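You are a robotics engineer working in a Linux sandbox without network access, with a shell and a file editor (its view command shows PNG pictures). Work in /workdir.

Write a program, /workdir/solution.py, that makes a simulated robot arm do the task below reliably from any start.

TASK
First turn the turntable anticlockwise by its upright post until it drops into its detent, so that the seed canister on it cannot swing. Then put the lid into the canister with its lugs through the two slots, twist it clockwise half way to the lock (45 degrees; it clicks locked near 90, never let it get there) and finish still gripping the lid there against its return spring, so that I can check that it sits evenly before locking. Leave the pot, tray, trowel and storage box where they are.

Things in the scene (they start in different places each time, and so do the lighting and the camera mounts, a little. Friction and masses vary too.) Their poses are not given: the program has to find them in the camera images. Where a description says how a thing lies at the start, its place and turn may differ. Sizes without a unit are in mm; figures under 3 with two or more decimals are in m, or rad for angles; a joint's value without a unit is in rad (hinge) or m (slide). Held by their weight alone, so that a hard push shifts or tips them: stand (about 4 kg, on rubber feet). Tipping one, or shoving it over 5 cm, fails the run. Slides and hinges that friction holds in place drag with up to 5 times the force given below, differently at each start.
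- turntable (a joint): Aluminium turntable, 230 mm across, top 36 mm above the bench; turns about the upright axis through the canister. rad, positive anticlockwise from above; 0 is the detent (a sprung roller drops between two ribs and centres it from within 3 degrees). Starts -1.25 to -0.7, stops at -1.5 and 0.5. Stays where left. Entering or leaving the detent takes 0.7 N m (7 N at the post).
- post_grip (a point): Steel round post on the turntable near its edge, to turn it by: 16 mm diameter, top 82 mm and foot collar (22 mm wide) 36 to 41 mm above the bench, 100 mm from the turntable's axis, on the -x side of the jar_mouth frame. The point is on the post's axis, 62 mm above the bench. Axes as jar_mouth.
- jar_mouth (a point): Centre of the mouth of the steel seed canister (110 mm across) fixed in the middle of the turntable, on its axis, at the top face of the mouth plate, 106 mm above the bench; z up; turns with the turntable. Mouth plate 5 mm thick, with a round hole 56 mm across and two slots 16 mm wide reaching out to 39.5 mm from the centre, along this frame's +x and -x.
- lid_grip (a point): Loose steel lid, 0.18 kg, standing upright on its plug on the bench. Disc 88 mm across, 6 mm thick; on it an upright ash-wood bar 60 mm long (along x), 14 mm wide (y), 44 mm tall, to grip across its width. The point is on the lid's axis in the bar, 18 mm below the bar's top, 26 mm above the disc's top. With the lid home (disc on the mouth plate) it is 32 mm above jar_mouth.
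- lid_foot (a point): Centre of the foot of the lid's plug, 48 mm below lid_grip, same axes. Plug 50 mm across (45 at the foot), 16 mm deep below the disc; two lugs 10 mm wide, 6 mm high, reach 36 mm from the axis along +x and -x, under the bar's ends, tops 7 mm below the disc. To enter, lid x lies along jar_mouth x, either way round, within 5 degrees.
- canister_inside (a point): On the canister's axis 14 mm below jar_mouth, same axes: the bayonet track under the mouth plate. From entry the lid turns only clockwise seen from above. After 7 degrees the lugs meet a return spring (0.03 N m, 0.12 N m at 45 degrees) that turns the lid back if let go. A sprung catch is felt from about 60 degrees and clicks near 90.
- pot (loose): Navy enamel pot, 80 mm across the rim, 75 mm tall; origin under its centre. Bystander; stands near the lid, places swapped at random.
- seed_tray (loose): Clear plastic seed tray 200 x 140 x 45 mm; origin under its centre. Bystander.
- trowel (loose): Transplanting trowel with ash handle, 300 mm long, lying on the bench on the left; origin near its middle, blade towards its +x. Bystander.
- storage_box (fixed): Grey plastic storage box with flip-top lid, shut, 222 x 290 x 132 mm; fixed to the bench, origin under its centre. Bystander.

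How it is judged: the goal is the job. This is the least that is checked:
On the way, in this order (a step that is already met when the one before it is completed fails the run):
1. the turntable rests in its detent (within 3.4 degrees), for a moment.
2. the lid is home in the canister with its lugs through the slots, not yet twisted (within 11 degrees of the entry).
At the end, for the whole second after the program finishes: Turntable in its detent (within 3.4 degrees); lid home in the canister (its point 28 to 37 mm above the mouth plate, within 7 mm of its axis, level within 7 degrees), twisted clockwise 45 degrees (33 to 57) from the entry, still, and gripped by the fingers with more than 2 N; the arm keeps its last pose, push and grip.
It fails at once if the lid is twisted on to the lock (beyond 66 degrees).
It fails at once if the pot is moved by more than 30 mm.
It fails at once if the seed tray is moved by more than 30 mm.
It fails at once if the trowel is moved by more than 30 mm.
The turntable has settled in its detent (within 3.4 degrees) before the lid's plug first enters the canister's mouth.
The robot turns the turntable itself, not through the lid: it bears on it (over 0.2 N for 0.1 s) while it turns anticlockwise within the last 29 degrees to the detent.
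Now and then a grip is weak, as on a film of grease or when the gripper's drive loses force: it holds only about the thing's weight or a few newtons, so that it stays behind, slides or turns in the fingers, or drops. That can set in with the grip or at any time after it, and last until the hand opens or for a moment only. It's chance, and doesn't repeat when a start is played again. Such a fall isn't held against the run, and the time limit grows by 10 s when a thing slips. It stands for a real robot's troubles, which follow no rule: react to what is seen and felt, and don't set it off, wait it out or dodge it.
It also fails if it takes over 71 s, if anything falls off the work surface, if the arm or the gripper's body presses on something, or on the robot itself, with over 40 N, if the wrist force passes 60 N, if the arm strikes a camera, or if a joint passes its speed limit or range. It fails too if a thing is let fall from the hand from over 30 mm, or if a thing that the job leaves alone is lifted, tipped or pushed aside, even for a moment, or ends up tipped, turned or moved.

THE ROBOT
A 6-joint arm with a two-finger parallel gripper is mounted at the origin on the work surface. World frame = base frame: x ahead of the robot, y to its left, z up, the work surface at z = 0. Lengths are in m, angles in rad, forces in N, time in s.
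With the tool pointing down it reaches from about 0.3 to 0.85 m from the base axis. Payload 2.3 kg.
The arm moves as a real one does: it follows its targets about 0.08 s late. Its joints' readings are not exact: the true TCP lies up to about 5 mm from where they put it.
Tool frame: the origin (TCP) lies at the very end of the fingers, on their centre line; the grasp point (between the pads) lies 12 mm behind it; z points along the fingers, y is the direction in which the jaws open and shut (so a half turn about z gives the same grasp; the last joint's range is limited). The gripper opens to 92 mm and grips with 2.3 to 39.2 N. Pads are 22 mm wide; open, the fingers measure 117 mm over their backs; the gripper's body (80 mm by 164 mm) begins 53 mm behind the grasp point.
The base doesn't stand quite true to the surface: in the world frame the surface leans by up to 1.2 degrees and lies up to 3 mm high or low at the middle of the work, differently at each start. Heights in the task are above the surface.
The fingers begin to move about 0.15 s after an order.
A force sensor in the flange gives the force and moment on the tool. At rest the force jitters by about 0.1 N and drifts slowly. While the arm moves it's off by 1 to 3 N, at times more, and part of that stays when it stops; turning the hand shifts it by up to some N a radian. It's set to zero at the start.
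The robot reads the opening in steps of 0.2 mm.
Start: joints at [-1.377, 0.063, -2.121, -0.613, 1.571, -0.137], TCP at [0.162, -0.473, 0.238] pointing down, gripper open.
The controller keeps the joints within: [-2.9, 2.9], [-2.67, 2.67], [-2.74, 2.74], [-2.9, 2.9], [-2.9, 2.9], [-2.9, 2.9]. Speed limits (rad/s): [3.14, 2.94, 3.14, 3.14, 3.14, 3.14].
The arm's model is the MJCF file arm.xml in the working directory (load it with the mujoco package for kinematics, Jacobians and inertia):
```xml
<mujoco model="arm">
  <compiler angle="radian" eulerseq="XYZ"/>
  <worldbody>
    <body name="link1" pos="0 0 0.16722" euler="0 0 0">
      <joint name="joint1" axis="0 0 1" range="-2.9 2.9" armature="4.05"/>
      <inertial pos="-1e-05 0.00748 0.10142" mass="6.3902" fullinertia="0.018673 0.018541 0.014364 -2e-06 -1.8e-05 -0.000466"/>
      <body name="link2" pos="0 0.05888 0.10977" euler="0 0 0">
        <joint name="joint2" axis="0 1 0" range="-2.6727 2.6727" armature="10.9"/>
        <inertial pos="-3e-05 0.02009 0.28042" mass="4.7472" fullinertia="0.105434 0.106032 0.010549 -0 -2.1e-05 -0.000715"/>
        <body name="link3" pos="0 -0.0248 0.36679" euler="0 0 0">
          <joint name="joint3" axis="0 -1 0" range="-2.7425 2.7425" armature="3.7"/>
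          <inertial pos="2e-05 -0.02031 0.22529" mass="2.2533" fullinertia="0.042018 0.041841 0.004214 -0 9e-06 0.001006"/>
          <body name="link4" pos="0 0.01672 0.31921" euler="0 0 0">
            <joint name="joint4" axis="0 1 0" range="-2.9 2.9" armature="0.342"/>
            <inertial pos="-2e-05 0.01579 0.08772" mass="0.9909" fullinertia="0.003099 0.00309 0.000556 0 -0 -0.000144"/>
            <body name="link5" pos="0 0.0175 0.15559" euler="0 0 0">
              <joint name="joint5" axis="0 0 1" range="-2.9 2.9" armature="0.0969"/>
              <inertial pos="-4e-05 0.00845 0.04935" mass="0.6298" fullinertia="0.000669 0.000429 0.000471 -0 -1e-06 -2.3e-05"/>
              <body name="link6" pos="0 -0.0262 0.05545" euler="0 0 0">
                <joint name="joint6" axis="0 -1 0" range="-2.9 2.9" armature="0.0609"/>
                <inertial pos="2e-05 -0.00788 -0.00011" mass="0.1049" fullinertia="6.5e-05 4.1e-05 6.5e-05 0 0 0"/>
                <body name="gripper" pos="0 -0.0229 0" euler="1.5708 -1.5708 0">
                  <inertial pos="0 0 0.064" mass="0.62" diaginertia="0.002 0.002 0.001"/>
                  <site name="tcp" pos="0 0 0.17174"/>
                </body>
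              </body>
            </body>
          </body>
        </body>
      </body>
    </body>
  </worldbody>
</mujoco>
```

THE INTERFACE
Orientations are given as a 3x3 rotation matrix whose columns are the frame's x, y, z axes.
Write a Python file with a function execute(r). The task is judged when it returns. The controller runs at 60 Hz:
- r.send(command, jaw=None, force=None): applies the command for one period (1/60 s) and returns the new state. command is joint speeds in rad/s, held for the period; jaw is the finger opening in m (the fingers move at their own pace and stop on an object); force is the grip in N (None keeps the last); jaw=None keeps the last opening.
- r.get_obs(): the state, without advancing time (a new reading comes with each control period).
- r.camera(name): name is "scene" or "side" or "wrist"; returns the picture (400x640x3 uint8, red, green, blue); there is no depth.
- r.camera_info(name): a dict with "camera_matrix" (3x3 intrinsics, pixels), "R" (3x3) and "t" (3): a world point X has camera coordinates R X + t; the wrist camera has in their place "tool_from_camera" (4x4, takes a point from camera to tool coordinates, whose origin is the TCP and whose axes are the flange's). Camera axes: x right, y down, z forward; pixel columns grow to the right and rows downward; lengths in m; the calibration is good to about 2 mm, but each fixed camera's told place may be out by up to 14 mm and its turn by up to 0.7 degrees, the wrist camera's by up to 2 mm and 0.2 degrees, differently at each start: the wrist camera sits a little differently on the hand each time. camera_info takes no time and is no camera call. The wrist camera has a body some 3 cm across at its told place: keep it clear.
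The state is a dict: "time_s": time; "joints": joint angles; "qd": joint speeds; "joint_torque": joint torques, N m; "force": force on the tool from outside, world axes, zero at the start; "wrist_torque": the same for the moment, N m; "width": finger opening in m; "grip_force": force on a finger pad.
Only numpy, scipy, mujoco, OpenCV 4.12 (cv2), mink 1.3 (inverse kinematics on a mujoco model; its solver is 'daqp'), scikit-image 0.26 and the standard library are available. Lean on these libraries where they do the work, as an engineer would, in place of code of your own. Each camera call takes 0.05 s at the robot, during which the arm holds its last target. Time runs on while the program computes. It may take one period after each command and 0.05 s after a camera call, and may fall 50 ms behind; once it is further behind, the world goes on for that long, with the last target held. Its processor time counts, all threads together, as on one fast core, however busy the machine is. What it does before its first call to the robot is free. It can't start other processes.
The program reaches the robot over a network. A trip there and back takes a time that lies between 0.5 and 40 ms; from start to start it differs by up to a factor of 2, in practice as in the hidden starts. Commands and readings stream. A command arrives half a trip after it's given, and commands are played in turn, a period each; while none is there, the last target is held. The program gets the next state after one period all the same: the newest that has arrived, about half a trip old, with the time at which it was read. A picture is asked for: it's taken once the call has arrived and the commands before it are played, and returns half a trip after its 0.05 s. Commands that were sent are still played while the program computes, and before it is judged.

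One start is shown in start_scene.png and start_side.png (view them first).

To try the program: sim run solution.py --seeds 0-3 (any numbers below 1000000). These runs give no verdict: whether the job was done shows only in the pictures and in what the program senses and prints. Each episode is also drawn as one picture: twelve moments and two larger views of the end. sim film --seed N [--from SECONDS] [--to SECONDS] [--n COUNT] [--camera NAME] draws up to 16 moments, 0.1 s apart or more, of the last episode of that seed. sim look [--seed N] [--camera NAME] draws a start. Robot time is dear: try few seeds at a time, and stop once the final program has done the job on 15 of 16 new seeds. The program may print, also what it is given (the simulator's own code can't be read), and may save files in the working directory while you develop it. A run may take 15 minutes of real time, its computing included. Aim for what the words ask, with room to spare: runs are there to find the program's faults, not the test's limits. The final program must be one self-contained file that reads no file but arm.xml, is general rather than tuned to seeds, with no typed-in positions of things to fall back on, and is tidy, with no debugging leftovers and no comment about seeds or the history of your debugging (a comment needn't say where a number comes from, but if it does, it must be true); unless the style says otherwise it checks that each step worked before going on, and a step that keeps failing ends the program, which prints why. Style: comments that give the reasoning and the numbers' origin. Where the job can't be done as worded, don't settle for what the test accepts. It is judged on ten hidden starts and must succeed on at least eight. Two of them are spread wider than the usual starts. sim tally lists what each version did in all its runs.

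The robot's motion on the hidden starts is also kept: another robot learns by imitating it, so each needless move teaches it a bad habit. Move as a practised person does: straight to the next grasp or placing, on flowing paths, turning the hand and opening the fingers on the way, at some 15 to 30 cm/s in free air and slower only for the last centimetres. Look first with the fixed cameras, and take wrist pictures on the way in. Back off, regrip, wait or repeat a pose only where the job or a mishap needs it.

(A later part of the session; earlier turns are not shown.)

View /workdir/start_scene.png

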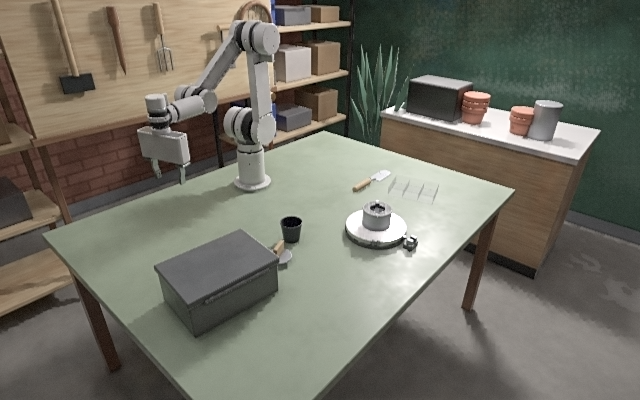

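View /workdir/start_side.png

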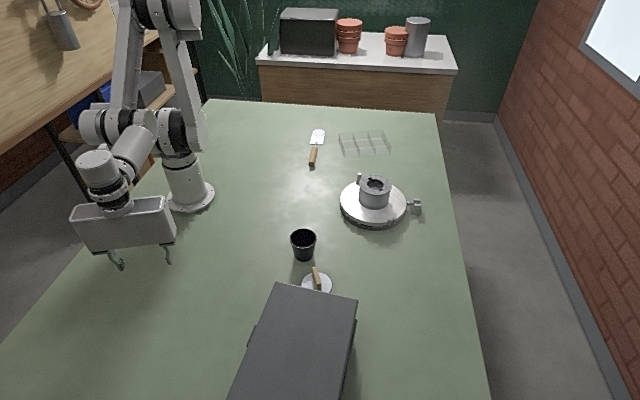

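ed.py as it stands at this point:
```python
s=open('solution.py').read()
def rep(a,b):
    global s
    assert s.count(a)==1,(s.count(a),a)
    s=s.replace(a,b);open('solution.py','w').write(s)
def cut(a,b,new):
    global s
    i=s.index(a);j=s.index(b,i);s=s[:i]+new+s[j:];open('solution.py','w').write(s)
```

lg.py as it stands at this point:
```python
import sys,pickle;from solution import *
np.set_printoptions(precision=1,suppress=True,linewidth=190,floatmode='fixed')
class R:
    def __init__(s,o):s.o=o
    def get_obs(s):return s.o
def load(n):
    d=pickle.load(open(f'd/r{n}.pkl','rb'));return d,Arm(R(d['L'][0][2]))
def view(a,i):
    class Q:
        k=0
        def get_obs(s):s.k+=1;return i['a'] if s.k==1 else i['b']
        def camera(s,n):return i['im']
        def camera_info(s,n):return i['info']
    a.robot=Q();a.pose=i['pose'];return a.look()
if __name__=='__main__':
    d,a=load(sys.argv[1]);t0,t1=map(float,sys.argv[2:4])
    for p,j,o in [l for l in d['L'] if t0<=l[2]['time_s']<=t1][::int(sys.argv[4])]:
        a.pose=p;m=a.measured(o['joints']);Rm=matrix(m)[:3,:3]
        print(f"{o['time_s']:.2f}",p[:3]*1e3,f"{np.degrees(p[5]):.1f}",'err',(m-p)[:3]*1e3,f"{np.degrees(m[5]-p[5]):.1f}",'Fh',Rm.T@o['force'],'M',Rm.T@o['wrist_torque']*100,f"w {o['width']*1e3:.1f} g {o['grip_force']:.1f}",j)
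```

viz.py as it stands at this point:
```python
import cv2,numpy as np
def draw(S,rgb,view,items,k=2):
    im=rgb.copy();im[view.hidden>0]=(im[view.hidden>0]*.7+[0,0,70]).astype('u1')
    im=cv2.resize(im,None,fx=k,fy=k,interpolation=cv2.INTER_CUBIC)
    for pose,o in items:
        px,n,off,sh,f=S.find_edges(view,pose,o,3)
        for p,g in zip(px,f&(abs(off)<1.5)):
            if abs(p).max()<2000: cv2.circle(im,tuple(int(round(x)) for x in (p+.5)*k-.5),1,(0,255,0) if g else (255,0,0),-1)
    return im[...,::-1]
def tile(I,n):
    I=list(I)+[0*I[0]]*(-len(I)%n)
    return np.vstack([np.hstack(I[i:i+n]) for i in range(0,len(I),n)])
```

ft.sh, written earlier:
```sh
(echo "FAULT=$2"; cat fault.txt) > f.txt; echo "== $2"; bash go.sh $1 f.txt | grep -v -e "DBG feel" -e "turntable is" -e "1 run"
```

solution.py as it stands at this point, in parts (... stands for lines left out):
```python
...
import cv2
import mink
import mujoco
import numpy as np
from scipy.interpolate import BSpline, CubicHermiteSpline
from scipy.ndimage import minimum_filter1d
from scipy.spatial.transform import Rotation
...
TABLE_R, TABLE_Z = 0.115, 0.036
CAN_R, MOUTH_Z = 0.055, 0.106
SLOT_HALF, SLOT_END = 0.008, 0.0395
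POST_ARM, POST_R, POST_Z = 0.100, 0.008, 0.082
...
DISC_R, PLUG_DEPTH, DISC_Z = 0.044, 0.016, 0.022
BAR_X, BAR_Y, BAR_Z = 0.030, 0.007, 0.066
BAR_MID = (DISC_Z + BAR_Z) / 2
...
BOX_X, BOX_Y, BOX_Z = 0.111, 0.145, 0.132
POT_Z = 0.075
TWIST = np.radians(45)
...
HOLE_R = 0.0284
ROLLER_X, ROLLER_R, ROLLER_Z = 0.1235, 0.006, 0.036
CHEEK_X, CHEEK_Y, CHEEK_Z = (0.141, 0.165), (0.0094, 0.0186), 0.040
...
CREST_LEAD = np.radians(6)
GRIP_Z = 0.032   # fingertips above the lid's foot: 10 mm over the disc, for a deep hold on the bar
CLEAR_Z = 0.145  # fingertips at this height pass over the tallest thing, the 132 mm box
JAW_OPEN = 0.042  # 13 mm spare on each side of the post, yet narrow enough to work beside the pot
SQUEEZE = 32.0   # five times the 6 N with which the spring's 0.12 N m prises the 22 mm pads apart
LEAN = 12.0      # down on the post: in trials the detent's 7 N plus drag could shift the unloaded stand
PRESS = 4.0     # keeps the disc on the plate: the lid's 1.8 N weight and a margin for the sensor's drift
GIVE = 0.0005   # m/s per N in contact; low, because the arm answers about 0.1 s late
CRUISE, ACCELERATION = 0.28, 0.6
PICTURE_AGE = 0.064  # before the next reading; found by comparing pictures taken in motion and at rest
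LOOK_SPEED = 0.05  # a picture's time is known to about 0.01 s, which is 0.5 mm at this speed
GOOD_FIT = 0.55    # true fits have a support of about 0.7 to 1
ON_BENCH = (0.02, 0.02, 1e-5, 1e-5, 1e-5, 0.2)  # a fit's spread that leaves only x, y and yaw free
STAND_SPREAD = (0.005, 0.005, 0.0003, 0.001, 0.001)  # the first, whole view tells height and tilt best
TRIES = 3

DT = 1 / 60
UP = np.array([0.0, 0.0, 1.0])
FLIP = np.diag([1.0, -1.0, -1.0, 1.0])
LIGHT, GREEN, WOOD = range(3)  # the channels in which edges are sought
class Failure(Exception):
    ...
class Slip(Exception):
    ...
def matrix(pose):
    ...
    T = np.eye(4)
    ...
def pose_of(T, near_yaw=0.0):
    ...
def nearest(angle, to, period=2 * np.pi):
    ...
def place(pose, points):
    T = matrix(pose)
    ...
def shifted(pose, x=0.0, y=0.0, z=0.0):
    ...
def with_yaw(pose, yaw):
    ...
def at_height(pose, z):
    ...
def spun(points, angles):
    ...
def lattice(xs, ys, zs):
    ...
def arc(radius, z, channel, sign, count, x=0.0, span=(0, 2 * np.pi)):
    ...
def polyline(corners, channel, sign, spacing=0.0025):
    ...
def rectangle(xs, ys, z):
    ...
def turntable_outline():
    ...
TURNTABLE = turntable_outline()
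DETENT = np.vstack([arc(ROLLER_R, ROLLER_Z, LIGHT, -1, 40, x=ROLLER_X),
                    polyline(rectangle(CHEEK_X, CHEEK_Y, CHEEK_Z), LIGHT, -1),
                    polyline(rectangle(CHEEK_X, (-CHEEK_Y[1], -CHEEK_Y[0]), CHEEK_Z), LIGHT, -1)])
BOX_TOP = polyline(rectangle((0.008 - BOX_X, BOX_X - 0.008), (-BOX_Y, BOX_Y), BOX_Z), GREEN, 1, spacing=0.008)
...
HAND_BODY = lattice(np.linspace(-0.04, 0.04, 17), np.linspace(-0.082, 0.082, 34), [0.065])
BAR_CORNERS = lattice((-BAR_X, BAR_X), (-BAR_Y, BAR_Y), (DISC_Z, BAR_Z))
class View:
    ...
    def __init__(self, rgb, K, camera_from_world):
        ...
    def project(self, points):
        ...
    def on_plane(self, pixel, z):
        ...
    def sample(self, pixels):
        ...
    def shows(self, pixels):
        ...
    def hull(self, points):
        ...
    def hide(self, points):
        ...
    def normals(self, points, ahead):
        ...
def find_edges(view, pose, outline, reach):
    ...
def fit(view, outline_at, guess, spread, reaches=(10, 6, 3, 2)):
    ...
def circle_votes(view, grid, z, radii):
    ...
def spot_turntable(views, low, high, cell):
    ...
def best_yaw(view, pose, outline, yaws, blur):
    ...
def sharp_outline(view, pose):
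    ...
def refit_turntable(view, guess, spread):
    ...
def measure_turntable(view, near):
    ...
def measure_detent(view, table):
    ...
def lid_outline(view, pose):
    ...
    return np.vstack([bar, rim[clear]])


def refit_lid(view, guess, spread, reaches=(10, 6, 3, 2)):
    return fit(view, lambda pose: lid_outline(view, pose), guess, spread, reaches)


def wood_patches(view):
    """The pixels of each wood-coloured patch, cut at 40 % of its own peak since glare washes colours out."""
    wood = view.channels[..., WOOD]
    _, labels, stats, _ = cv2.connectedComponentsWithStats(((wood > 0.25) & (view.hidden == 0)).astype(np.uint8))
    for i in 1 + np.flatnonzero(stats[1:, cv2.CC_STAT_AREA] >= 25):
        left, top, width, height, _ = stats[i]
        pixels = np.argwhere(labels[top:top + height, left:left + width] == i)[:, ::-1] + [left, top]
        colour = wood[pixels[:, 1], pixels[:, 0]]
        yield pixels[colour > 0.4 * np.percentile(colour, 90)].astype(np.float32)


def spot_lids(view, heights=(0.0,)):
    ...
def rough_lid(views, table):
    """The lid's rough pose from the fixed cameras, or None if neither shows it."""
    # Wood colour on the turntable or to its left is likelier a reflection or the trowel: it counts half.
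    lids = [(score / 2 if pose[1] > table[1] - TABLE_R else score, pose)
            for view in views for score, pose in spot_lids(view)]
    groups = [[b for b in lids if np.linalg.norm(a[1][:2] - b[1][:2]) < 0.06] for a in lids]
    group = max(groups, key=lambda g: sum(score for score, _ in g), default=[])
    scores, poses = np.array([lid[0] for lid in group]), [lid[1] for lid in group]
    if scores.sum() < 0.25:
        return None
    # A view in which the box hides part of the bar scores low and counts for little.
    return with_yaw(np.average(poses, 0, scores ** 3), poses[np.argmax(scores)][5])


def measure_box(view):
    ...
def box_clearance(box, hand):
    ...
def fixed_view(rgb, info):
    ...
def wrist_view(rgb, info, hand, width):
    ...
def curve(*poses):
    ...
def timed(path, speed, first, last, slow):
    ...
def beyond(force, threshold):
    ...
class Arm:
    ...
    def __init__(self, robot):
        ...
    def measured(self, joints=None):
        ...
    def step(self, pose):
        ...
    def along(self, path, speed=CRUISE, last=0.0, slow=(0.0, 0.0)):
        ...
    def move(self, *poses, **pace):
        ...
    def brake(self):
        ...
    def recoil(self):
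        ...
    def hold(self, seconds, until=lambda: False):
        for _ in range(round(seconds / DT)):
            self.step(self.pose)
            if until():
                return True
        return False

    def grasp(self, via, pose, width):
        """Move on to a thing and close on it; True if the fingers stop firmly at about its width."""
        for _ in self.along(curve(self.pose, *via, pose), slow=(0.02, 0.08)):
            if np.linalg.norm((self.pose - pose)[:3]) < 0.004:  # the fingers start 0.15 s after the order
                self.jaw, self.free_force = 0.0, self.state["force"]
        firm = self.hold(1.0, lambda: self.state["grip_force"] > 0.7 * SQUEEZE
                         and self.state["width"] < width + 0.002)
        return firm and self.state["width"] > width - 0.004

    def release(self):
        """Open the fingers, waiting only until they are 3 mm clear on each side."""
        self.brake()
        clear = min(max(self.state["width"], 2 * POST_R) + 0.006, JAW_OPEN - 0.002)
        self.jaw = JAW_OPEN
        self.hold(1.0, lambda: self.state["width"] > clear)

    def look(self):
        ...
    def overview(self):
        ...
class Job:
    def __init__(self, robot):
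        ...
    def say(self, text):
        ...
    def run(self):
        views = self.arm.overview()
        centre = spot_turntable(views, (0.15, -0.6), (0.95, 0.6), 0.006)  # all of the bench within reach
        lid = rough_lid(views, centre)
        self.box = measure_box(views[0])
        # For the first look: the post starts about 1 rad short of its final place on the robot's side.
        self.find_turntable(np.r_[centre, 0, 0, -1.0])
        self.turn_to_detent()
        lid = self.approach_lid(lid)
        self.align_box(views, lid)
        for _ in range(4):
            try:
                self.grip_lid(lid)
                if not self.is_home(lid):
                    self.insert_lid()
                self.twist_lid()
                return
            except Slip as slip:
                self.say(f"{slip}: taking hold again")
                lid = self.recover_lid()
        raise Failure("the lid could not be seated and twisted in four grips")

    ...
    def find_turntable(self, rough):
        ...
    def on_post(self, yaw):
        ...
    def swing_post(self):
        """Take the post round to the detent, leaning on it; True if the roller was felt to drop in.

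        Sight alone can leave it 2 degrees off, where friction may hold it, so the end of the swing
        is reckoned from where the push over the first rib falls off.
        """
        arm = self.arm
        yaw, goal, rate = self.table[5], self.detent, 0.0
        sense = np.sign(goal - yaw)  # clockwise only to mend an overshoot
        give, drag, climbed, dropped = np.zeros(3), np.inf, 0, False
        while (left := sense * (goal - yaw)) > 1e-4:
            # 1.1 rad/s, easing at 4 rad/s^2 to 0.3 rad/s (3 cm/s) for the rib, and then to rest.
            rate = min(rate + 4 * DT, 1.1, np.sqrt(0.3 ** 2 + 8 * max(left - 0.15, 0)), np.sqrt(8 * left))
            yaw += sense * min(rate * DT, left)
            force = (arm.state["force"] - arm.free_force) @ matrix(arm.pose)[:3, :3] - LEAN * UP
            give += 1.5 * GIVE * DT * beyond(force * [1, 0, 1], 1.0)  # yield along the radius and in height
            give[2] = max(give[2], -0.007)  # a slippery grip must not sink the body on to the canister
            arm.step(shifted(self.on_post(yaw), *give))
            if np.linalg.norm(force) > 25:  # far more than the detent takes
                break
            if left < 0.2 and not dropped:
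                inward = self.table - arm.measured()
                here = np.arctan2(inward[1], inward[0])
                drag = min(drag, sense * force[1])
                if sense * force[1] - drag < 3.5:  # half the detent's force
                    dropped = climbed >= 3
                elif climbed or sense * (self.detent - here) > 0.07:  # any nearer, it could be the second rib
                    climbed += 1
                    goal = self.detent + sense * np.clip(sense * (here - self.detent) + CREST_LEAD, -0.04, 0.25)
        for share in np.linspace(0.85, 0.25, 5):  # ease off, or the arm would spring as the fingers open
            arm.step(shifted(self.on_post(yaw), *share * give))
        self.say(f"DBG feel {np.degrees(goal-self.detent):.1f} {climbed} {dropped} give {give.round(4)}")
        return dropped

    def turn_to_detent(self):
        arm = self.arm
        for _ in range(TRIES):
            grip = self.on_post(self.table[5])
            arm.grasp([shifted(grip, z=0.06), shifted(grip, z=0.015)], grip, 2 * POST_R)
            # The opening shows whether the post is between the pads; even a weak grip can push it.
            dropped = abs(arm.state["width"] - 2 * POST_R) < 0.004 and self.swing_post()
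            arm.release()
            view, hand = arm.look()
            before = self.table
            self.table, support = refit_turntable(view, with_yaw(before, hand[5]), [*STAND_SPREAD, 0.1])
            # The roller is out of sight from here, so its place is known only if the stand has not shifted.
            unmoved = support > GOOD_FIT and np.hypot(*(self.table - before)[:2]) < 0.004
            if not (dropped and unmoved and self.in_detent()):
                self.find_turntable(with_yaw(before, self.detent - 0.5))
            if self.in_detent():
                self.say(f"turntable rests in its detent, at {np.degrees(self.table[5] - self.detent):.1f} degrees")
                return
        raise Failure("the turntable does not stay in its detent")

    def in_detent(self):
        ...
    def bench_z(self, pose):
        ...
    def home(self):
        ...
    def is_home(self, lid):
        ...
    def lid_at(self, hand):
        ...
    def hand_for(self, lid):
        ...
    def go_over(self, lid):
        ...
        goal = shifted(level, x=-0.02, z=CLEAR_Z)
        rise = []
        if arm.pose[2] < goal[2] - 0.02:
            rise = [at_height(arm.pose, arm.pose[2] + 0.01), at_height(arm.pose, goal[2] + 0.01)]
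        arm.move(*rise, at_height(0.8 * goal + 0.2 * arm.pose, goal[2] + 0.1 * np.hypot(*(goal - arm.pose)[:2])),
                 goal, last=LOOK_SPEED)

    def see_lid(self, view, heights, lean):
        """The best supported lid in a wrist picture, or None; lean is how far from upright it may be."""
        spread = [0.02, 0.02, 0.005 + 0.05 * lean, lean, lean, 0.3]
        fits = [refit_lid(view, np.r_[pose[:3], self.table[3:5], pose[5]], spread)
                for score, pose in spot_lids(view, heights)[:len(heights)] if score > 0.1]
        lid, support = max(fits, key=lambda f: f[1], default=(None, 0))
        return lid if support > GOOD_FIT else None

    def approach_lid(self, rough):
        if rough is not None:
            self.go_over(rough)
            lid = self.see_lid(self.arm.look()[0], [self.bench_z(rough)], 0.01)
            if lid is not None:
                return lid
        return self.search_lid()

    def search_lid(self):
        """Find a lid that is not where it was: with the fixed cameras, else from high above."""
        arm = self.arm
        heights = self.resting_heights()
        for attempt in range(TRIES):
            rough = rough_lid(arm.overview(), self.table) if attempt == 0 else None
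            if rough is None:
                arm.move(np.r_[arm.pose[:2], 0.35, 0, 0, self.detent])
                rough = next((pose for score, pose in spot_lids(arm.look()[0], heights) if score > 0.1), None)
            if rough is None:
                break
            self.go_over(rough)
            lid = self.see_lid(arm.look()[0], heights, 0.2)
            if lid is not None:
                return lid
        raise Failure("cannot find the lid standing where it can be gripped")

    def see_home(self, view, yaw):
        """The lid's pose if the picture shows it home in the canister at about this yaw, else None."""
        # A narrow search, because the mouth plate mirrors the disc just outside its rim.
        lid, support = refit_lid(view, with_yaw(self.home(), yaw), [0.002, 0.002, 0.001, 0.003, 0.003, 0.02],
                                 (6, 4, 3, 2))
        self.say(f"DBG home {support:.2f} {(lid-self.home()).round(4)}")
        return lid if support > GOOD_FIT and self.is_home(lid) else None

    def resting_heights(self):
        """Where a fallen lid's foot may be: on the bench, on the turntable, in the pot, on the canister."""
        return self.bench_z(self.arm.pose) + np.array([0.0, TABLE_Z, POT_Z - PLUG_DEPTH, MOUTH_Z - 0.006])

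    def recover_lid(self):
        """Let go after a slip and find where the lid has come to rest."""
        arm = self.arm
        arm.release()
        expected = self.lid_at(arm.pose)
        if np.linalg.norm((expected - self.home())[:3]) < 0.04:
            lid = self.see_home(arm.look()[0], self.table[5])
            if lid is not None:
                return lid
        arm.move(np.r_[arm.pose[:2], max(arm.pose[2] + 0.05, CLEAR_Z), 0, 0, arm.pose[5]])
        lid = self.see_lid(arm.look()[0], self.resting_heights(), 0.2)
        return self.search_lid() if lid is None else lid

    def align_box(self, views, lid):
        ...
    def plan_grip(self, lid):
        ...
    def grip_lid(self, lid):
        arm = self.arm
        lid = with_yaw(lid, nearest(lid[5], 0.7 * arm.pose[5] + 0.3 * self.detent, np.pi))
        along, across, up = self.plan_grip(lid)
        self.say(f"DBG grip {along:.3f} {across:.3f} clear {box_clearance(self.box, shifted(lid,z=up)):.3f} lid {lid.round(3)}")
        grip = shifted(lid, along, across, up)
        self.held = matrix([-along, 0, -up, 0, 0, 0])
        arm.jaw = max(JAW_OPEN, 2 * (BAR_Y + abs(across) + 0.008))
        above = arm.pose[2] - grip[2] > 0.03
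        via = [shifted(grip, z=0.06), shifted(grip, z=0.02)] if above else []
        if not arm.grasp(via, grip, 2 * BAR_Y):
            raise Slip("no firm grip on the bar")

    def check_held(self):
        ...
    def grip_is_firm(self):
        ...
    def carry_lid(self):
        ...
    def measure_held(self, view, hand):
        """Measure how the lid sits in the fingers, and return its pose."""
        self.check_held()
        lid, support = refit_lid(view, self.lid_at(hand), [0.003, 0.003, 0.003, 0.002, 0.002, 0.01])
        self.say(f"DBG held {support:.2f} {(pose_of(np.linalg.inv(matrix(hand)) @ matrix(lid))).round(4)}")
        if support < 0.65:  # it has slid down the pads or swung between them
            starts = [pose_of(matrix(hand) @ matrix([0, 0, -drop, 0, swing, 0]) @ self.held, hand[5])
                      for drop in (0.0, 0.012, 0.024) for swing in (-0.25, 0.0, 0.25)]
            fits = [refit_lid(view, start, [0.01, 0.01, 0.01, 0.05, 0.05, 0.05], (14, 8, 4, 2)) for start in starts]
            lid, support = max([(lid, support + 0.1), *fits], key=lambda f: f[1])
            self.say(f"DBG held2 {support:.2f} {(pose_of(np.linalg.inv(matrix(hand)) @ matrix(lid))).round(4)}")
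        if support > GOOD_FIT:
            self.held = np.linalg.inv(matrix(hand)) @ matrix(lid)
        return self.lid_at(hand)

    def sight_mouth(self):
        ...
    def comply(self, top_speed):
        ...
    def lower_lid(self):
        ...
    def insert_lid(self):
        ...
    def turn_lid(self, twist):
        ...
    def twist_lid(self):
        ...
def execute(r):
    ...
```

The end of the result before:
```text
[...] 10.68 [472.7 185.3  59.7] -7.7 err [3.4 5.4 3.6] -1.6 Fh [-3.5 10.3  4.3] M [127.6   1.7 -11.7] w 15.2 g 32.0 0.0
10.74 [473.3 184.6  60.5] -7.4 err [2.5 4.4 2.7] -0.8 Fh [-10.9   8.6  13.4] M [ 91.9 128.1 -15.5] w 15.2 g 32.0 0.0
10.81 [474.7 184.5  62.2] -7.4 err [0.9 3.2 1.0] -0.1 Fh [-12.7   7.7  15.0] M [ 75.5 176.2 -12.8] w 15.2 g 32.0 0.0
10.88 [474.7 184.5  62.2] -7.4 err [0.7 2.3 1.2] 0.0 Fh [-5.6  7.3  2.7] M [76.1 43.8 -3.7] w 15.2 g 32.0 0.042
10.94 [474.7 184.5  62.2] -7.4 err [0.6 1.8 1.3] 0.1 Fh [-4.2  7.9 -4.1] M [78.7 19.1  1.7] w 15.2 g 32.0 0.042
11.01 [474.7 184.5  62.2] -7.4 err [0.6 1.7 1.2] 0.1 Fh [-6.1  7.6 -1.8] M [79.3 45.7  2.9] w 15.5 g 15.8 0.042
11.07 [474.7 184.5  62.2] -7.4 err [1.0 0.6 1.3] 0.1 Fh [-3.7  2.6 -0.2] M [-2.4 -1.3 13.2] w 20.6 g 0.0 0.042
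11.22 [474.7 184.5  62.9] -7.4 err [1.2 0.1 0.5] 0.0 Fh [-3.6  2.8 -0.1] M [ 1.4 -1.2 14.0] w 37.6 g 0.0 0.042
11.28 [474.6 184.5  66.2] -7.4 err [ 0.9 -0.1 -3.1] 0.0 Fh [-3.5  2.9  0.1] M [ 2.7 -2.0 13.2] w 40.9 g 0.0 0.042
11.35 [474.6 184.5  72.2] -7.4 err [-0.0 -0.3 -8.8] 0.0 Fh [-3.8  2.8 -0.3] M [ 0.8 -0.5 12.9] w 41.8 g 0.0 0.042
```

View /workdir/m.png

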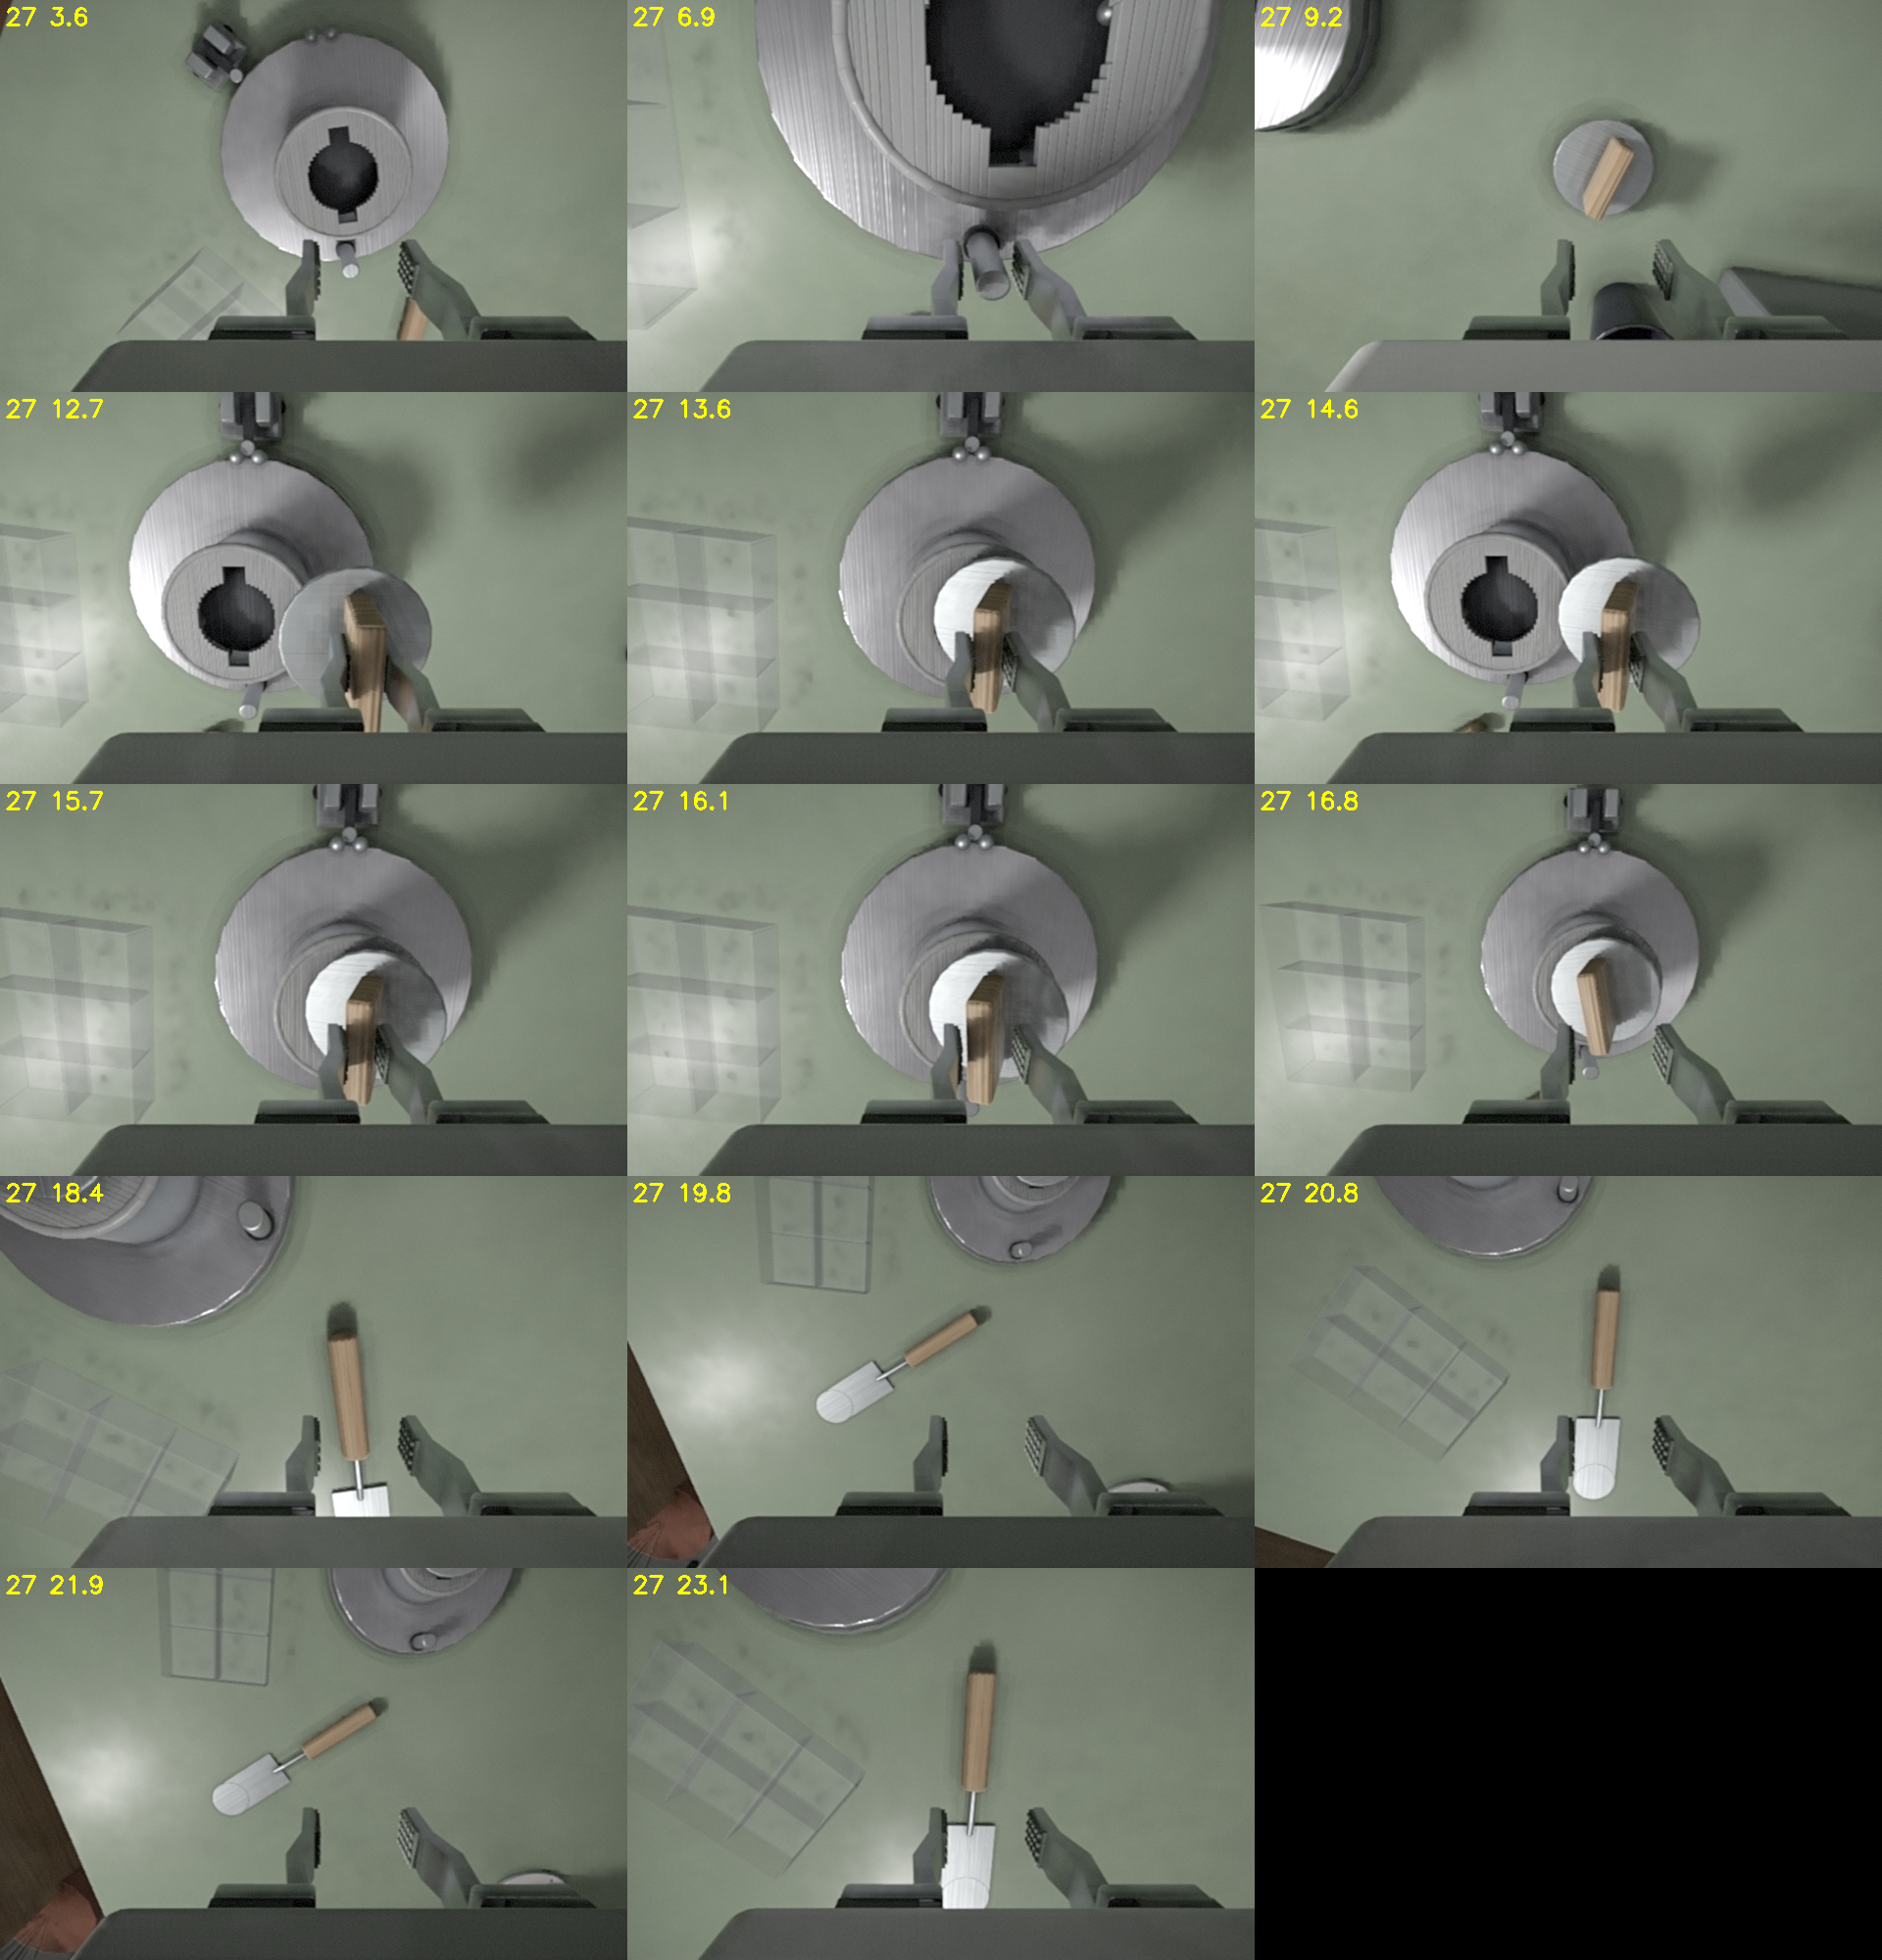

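```bash
cd /workdir; python3 - <<'E'
from ed import *
rep('''def wood_patches''','''def refit_askew(view, guesses):
    """The best fit of a lid that may be tilted any way, starting from each guess tipped about its bar."""
    fits = []
    for guess in guesses:
        for tip in ((0, 0), (0.25, 0), (-0.25, 0), (0, 0.25), (0, -0.25)):
            start = pose_of(matrix(guess) @ matrix([0, 0, BAR_MID, *tip, 0]), guess[5])
            fits.append(refit_lid(view, shifted(start, z=-BAR_MID), [0.01, 0.01, 0.003, 0.05, 0.05, 0.1], (10, 6, 3)))
    best, _ = max(fits, key=lambda f: f[1])
    return refit_lid(view, best, [0.01, 0.01, 0.005, 0.05, 0.05, 0.1], (4, 3, 2))


def wood_patches''')
cut('            starts = [pose_of(matrix(hand)','            self.say(f"DBG held2','''            slid = refit_askew(view, [shifted(self.lid_at(hand), z=-drop) for drop in (0.0, 0.013, 0.026)])
            if slid[1] > support + 0.1:
                lid, support = slid
''')
cut('    def see_lid','    def see_home','''    def approach_lid(self, rough):
        """Go to where the fixed cameras saw the lid, and measure its pose."""
        if rough is not None:
            self.go_over(rough)
            view, _ = self.arm.look()
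            for score, pose in spot_lids(view, [self.bench_z(rough)])[:1]:
                lid, support = refit_lid(view, np.r_[pose[:3], self.table[3:5], pose[5]],
                                         [0.02, 0.02, 0.005, 0.01, 0.01, 0.3])
                if score > LIKE_A_LID and support > GOOD_FIT:
                    return lid
        return self.search_lid()

    def spot_stray_lid(self, view):
        """Rough poses of the lid in a wrist picture, for each thing that it might have fallen on."""
        heights = self.bench_z(self.arm.pose) + np.array([0.0, TABLE_Z, POT_Z - PLUG_DEPTH, MOUTH_Z - 0.006])
        return [pose for score, pose in spot_lids(view, heights)[:3] if score > LIKE_A_LID]

    def see_stray_lid(self):
        """The pose of a lid under the hand, or None if none is seen or it leans too far to be gripped."""
        view, _ = self.arm.look()
        guesses = self.spot_stray_lid(view)
        lid, support = refit_askew(view, guesses) if guesses else (None, 0)
        self.say(f"DBG stray {len(guesses)} {support:.2f} {lid}")
        return lid if support > GOOD_FIT and np.hypot(*lid[3:5]) < 0.7 else None

    def search_lid(self):
        """Find a lid that is not where it was expected: from high above, else with the fixed cameras."""
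        arm = self.arm
        for turn in (0.0, -np.pi / 2):  # the picture is much wider than it is tall
            self.rise_to(0.35, self.detent + turn)
            guesses = self.spot_stray_lid(arm.look()[0])
            rough = guesses[0] if guesses else rough_lid(arm.overview(), self.table)
            if rough is not None:
                self.go_over(rough)
                if (lid := self.see_stray_lid()) is not None:
                    return lid
        raise Failure("cannot find the lid standing where it can be gripped")

    def rise_to(self, height, yaw):
        """Draw the fingers back along their axis, then level the hand at the given height."""
        pose = self.arm.pose
        self.arm.move(shifted(pose, z=0.025), shifted(pose, z=0.045), np.r_[pose[:2], height, 0, 0, yaw])

''')
cut('    def resting_heights','    def recover_lid','')
rep('''        arm.move(np.r_[arm.pose[:2], max(arm.pose[2] + 0.05, CLEAR_Z), 0, 0, arm.pose[5]])
        lid = self.see_lid(arm.look()[0], self.resting_heights(), 0.2)
''','''        self.rise_to(max(arm.pose[2] + 0.06, CLEAR_Z), arm.pose[5])  # meanwhile it comes to rest
        lid = self.see_stray_lid()
''')
rep("ON_BENCH = (","LIKE_A_LID = 0.25  # least score in spot_lids; a lid in plain view gets 0.6 to 0.9\nON_BENCH = (")
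rep("scores.sum() < 0.25","scores.sum() < LIKE_A_LID")
# grasp / release
rep('''    def grasp(self, via, pose, width):
        """Move on to a thing and close on it; True if the fingers stop firmly at about its width."""
''','''    def grasp(self, pose, width):
        """Move on to a thing and close on it; True if the fingers stop firmly at about its width."""
        # From above, the last 4 cm run along the fingers' axis; if they already straddle it, go straight.
        via = [shifted(pose, z=0.06), shifted(pose, z=0.02)] if self.pose[2] - pose[2] > 0.03 else []
''')
rep("arm.grasp([shifted(grip, z=0.06), shifted(grip, z=0.015)], grip,","arm.grasp(grip,")
cut("        above = arm.pose[2]","        if not arm.grasp","")
rep("arm.grasp(via, grip,","arm.grasp(grip,")
cut('''        """Open the fingers, waiting''','    def look','''        """Open the fingers, waiting only until they are clear of post or bar."""
        self.jaw = JAW_OPEN
        self.brake()
        self.hold(0.25)  # their delay and the network's
        self.hold(1.0, lambda: self.state["width"] > 2 * POST_R + 0.008)

''')
rep("give, drag, climbed, dropped = np.zeros(3), np.inf, 0, False","give, drags, climbed, dropped = np.zeros(3), [0.0], 0, False")
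cut("            if np.linalg.norm(force) > 25","        for share in np.linspace(0.85",'''            if np.linalg.norm(force) > 25 or arm.state["width"] > 2 * POST_R + 0.003:
                dropped = False  # far more force than the detent takes, or a weak grip is being prised open
                break
            if dropped:
                continue
            inward = self.table - arm.measured()
            short = sense * (self.detent - np.arctan2(inward[1], inward[0]))
            on_rib = sense * force[1] - np.median(drags[-8:]) > 3.5  # half the detent's force
            if on_rib and (climbed or 0.07 < short < 0.22):  # any nearer, it could be the second rib
                climbed += 1
                goal = self.detent + sense * np.clip(CREST_LEAD - short, -0.04, 0.25)
            else:
                drags.append(sense * force[1])
                dropped, climbed = climbed >= 3, 0
''')
rep("  # far more force than the detent takes, or a weak grip is being prised open\n","  # blocked, or a weak grip is being prised open\n")
rep('''            if not (dropped and unmoved and self.in_detent()):
''','''            if unmoved and self.detent - self.table[5] > CREST_LEAD:
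                self.say("the turntable stopped short of the rib: taking hold again")
            elif not (dropped and unmoved and self.in_detent()):
''')
rep("        for _ in range(TRIES):\n            grip = self.on_post","        for _ in range(TRIES):\n            grip = self.on_post")
rep("TRIES = 3","TRIES = 4")
rep("for _ in range(4):","for _ in range(TRIES):")
rep('Failure("the lid could not be seated and twisted in four grips")','Failure(f"the lid could not be seated and twisted in {TRIES} grips")')
E
cat > v8.py <<'E'
from lg import *;from viz import *;import solution as S,time
np.set_printoptions(precision=3);d,a=load(27);W=[i for i in d['I'] if i['n']=='wrist'];I=[]
for k in (5,8,9,10,11):
    v,h=view(a,W[k]);t=time.time()
    if k==5:g=[shifted(pose_of(matrix(h)@W[k]['held'],h[5]),z=-x) for x in(0,.013,.026)]
    else:
        c=spot_lids(v,.005+np.array([0,.036,.059,.1]))[:3];print([(round(s,2),p[2]) for s,p in c]);g=[p for s,p in c]
    l,s=refit_askew(v,g);print(k,l,s,time.time()-t);I.append(draw(S,W[k]['im'],v,[(l,lid_outline(v,l))],3)[300:1050,700:1450])
cv2.imwrite('m.png',tile(I[:2],2))
E
python3 v8.py
```

View /workdir/m.png

```text
5 [ 0.604  0.098  0.127 -0.308 -0.053 -0.195] 0.8375 0.13178324699401855
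[(np.float64(0.41), np.float64(0.10500000000000002)), (np.float64(0.33), np.float64(0.06399999999999999)), (np.float64(0.27), np.float64(0.04100000000000002))]
8 [ 0.612  0.179  0.108 -0.259 -0.027  3.146] 0.8120300751879699 0.13872051239013672
[(np.float64(0.13), np.float64(0.040999999999999995)), (np.float64(0.12), np.float64(0.0049999999999999906)), (np.float64(0.07), np.float64(0.06399999999999999))]
9 [ 0.430  0.274  0.083 -0.063 -0.025  2.009] 0.4888888888888889 0.13870930671691895
[(np.float64(0.13), np.float64(0.10500000000000002)), (np.float64(0.11), np.float64(0.06399999999999999)), (np.float64(0.1), np.float64(0.0049999999999999906))]
10 [ 0.433  0.310  0.122 -0.224 -0.061  2.019] 0.41134751773049644 0.14313173294067383
[(np.float64(0.15), np.float64(0.10500000000000008)), (np.float64(0.12), np.float64(0.06399999999999999)), (np.float64(0.11), np.float64(0.04099999999999997))]
11 [0.425 0.306 0.120 0.112 0.115 2.007] 0.4557823129251701 0.13920998573303223
```

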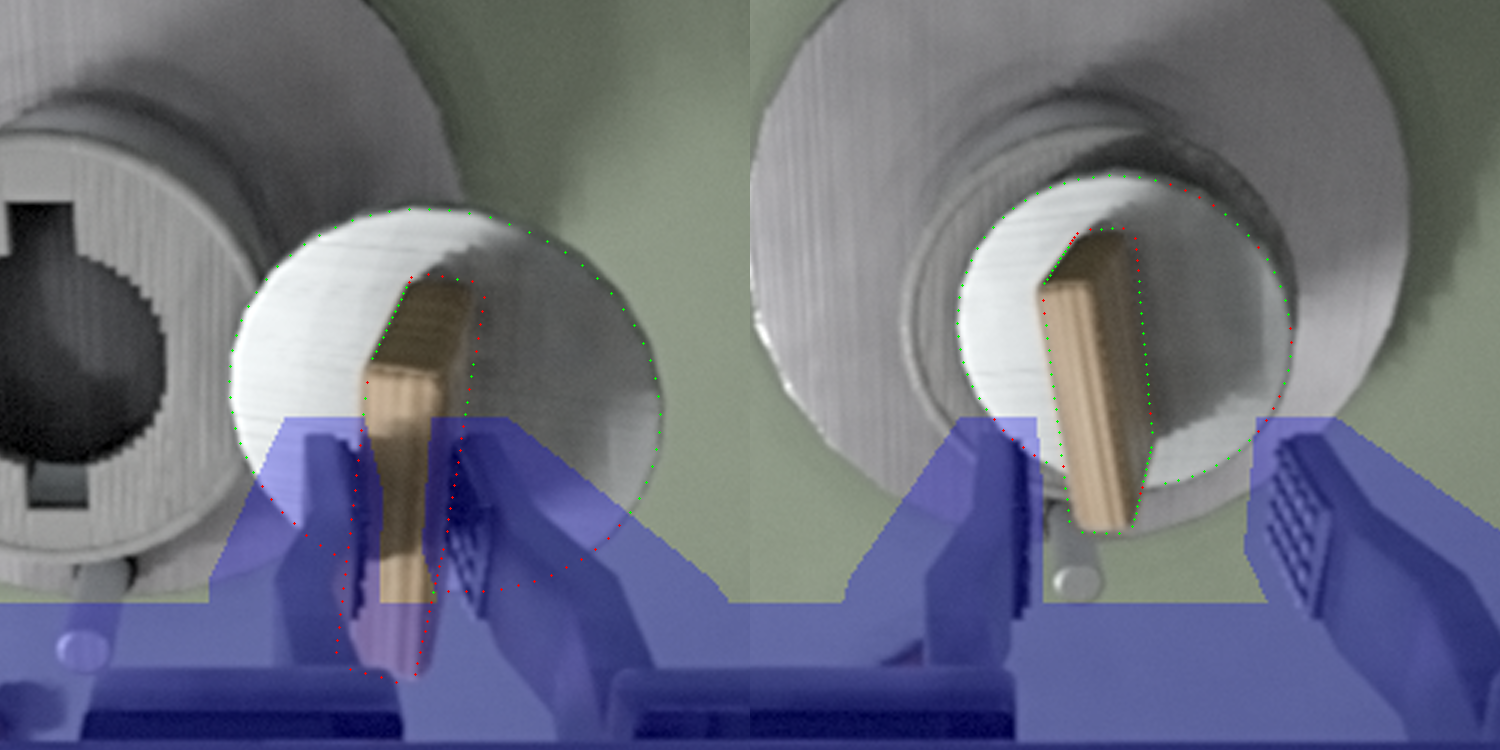

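```bash
cd /workdir; python3 - <<'E'
from ed import *
rep("LIKE_A_LID = 0.25  # least score in spot_lids; a lid in plain view gets 0.6 to 0.9","LIKE_A_LID = 0.2   # least score in spot_lids: a lid gets about 0.8 on the bench, half that on metal")
E
(bash ft.sh 23 "('swing_post',.2,'weak')"; bash ft.sh 27 "('sight_mouth',.15,'loose')"; bash ft.sh 29 "('sight_mouth',-.1,'loose')"; bash ft.sh 30 "('carry_lid',1.1,'loose')";  bash ft.sh 6 "('carry_lid',0.1,'loose')") | grep -v -e "DBG mouth" -e "DBG home"
```

```text
== ('swing_post',.2,'weak')
seed 23: ran (22.94 s, 0.08 s of it while the program computed)
  peaks : {'wrist_N': 23.4, 'joint_speed': 0.39}
      3.5 s  turntable seen at -51.0 degrees
      8.1 s  turntable seen at -9.3 degrees
     10.9 s  turntable rests in its detent, at -0.2 degrees
     13.8 s  DBG grip 0.000 0.000 clear 0.088 lid [ 0.631 -0.301  0.013 -0.006 -0.011 -1.841]
     17.8 s  DBG held 0.78 [-0.0004  0.001  -0.0357 -0.0007 -0.0004  0.0129]
     20.1 s  lid bears -0.6 mm above its expected seat
     21.6 s  lid twisted 43.3 degrees, -1.0 mm above its seat, gripped with 32 N
     21.6 s  done: holding the lid half way to the lock
seed 23 drawn, picture: /workdir/pics/film_57_23.png
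== ('sight_mouth',.15,'loose')
seed 27: ran (22.72 s, 0.23 s of it while the program computed)
  peaks : {'wrist_N': 18.61, 'joint_speed': 0.39}
      3.6 s  turntable seen at -42.6 degrees
      6.9 s  turntable rests in its detent, at 1.0 degrees
      9.2 s  DBG grip 0.000 0.000 clear 0.061 lid [ 0.615 -0.141  0.006  0.008 -0.031  0.055]
     12.7 s  DBG held 0.93 [-0.0025 -0.     -0.0362 -0.0002 -0.0001  0.0046]
     13.8 s  lid bears 19.5 mm above its expected seat
     15.0 s  DBG held 0.04 [-0.0035 -0.0045 -0.036  -0.0002 -0.0001  0.0046]
     15.0 s  DBG held2 0.04 [-0.0035 -0.0045 -0.036  -0.0002 -0.0001  0.0046]
     15.6 s  lid bears 44.5 mm above its expected seat
     15.8 s  the lugs do not go through the slots: taking hold again
     16.8 s  DBG stray 3 0.91 [ 0.61378429  0.18776722  0.09629897  0.0201636  -0.04850389  3.02513065]
     16.8 s  DBG grip 0.000 0.000 clear 0.363 lid [ 0.614  0.188  0.096  0.02  -0.049 -0.116]
     19.0 s  the lid did not follow the twist: taking hold again
     19.4 s  DBG grip 0.000 0.000 clear 0.363 lid [ 0.613  0.187  0.098  0.01  -0.024 -0.114]
     21.4 s  lid twisted 43.0 degrees, -0.8 mm above its seat, gripped with 31 N
     21.4 s  done: holding the lid half way to the lock
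seed 27 drawn, picture: /workdir/pics/film_58_27.png
== ('sight_mouth',-.1,'loose')
seed 29: ran (26.47 s, 0.21 s of it while the program computed)
  peaks : {'wrist_N': 14.77, 'joint_speed': 0.67}
      3.6 s  turntable seen at -67.7 degrees
      7.4 s  turntable rests in its detent, at 1.1 degrees
      9.9 s  DBG grip 0.000 0.000 clear 0.083 lid [ 0.462 -0.183  0.009 -0.022 -0.024 -0.358]
     13.4 s  DBG held 0.92 [-0.0025  0.0009 -0.0372  0.0005  0.0001 -0.0083]
     13.7 s  lid bears 41.6 mm above its expected seat
     14.4 s  DBG held 0.10 [-0.0003  0.0012 -0.0343  0.0005  0.0002 -0.0083]
     14.4 s  DBG held2 0.10 [-0.0003  0.0012 -0.0343  0.0005  0.0002 -0.0083]
     17.2 s  lid bears -5.2 mm above its expected seat
     17.6 s  the lid did not follow the twist: taking hold again
     18.6 s  DBG stray 1 0.54 [ 0.5280222   0.05455902 -0.01038884  0.31102299  0.09987989  2.82963116]
     22.5 s  DBG stray 2 0.07 [0.1097436  0.83759136 0.02432263 0.05878507 0.25065463 2.87020272]
     25.1 s  stopped: cannot find the lid standing where it can be gripped
seed 29 drawn, picture: /workdir/pics/film_59_29.png
== ('carry_lid',1.1,'loose')
seed 30: ran (30.31 s, 0.23 s of it while the program computed)
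  peaks : {'wrist_N': 21.7, 'joint_speed': 0.46}
      3.0 s  turntable seen at -46.8 degrees
      7.9 s  turntable seen at -2.5 degrees
     11.7 s  turntable seen at -1.1 degrees
     11.7 s  turntable rests in its detent, at -1.1 degrees
     13.2 s  DBG grip 0.000 0.000 clear 0.040 lid [ 0.47  -0.25   0.003 -0.011 -0.027 -1.472]
     16.7 s  DBG held 0.02 [-0.005   0.0031 -0.0294  0.     -0.0001 -0.    ]
     16.7 s  DBG held2 0.02 [-0.005   0.0031 -0.0294  0.     -0.0001 -0.    ]
     19.5 s  lid bears -5.1 mm above its expected seat
     19.8 s  the lid did not follow the twist: taking hold again
     20.9 s  DBG stray 3 0.98 [ 4.75129099e-01 -2.04065473e-01 -9.21209303e-04 -2.99782088e-02
     -1.01027456e-02  3.04332071e+00]
     20.9 s  DBG grip 0.000 0.000 clear 0.050 lid [ 0.475 -0.204 -0.001 -0.03  -0.01  -0.098]
     25.1 s  DBG held 0.79 [-0.0004  0.0006 -0.0339 -0.0001 -0.      0.0013]
     27.4 s  lid bears -1.5 mm above its expected seat
     28.9 s  lid twisted 45.2 degrees, 1.1 mm above its seat, gripped with 32 N
     29.0 s  done: holding the lid half way to the lock
seed 30 drawn, picture: /workdir/pics/film_60_30.png
== ('carry_lid',0.1,'loose')
seed 6: ran (28.62 s, 0.23 s of it while the program computed)
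  peaks : {'wrist_N': 19.5, 'joint_speed': 0.41}
      3.2 s  turntable seen at -40.6 degrees
      6.5 s  turntable rests in its detent, at 1.0 degrees
      8.8 s  DBG grip 0.000 0.030 clear -0.012 lid [ 0.575 -0.286  0.007 -0.005  0.002 -0.474]
     12.7 s  DBG held 0.06 [ 0.0011  0.0027 -0.0323 -0.      0.     -0.    ]
     12.7 s  DBG held2 0.06 [ 0.0011  0.0027 -0.0323 -0.      0.     -0.    ]
     15.5 s  lid bears -4.6 mm above its expected seat
     15.8 s  the lid did not follow the twist: taking hold again
     16.9 s  DBG stray 0 0.00 None
     19.8 s  DBG stray 3 0.89 [ 0.58581609 -0.25922312  0.00787612 -0.01895265 -0.00995153  2.68499345]
     19.8 s  DBG grip 0.000 0.000 clear 0.011 lid [ 0.586 -0.259  0.008 -0.019 -0.01  -0.457]
     23.5 s  DBG held 0.88 [-0.0018  0.0006 -0.0378 -0.0004 -0.0001  0.0106]
     25.7 s  lid bears 0.1 mm above its expected seat
     27.3 s  lid twisted 43.1 degrees, -1.1 mm above its seat, gripped with 32 N
     27.3 s  done: holding the lid half way to the lock
seed 6 drawn, picture: /workdir/pics/film_61_6.png
```

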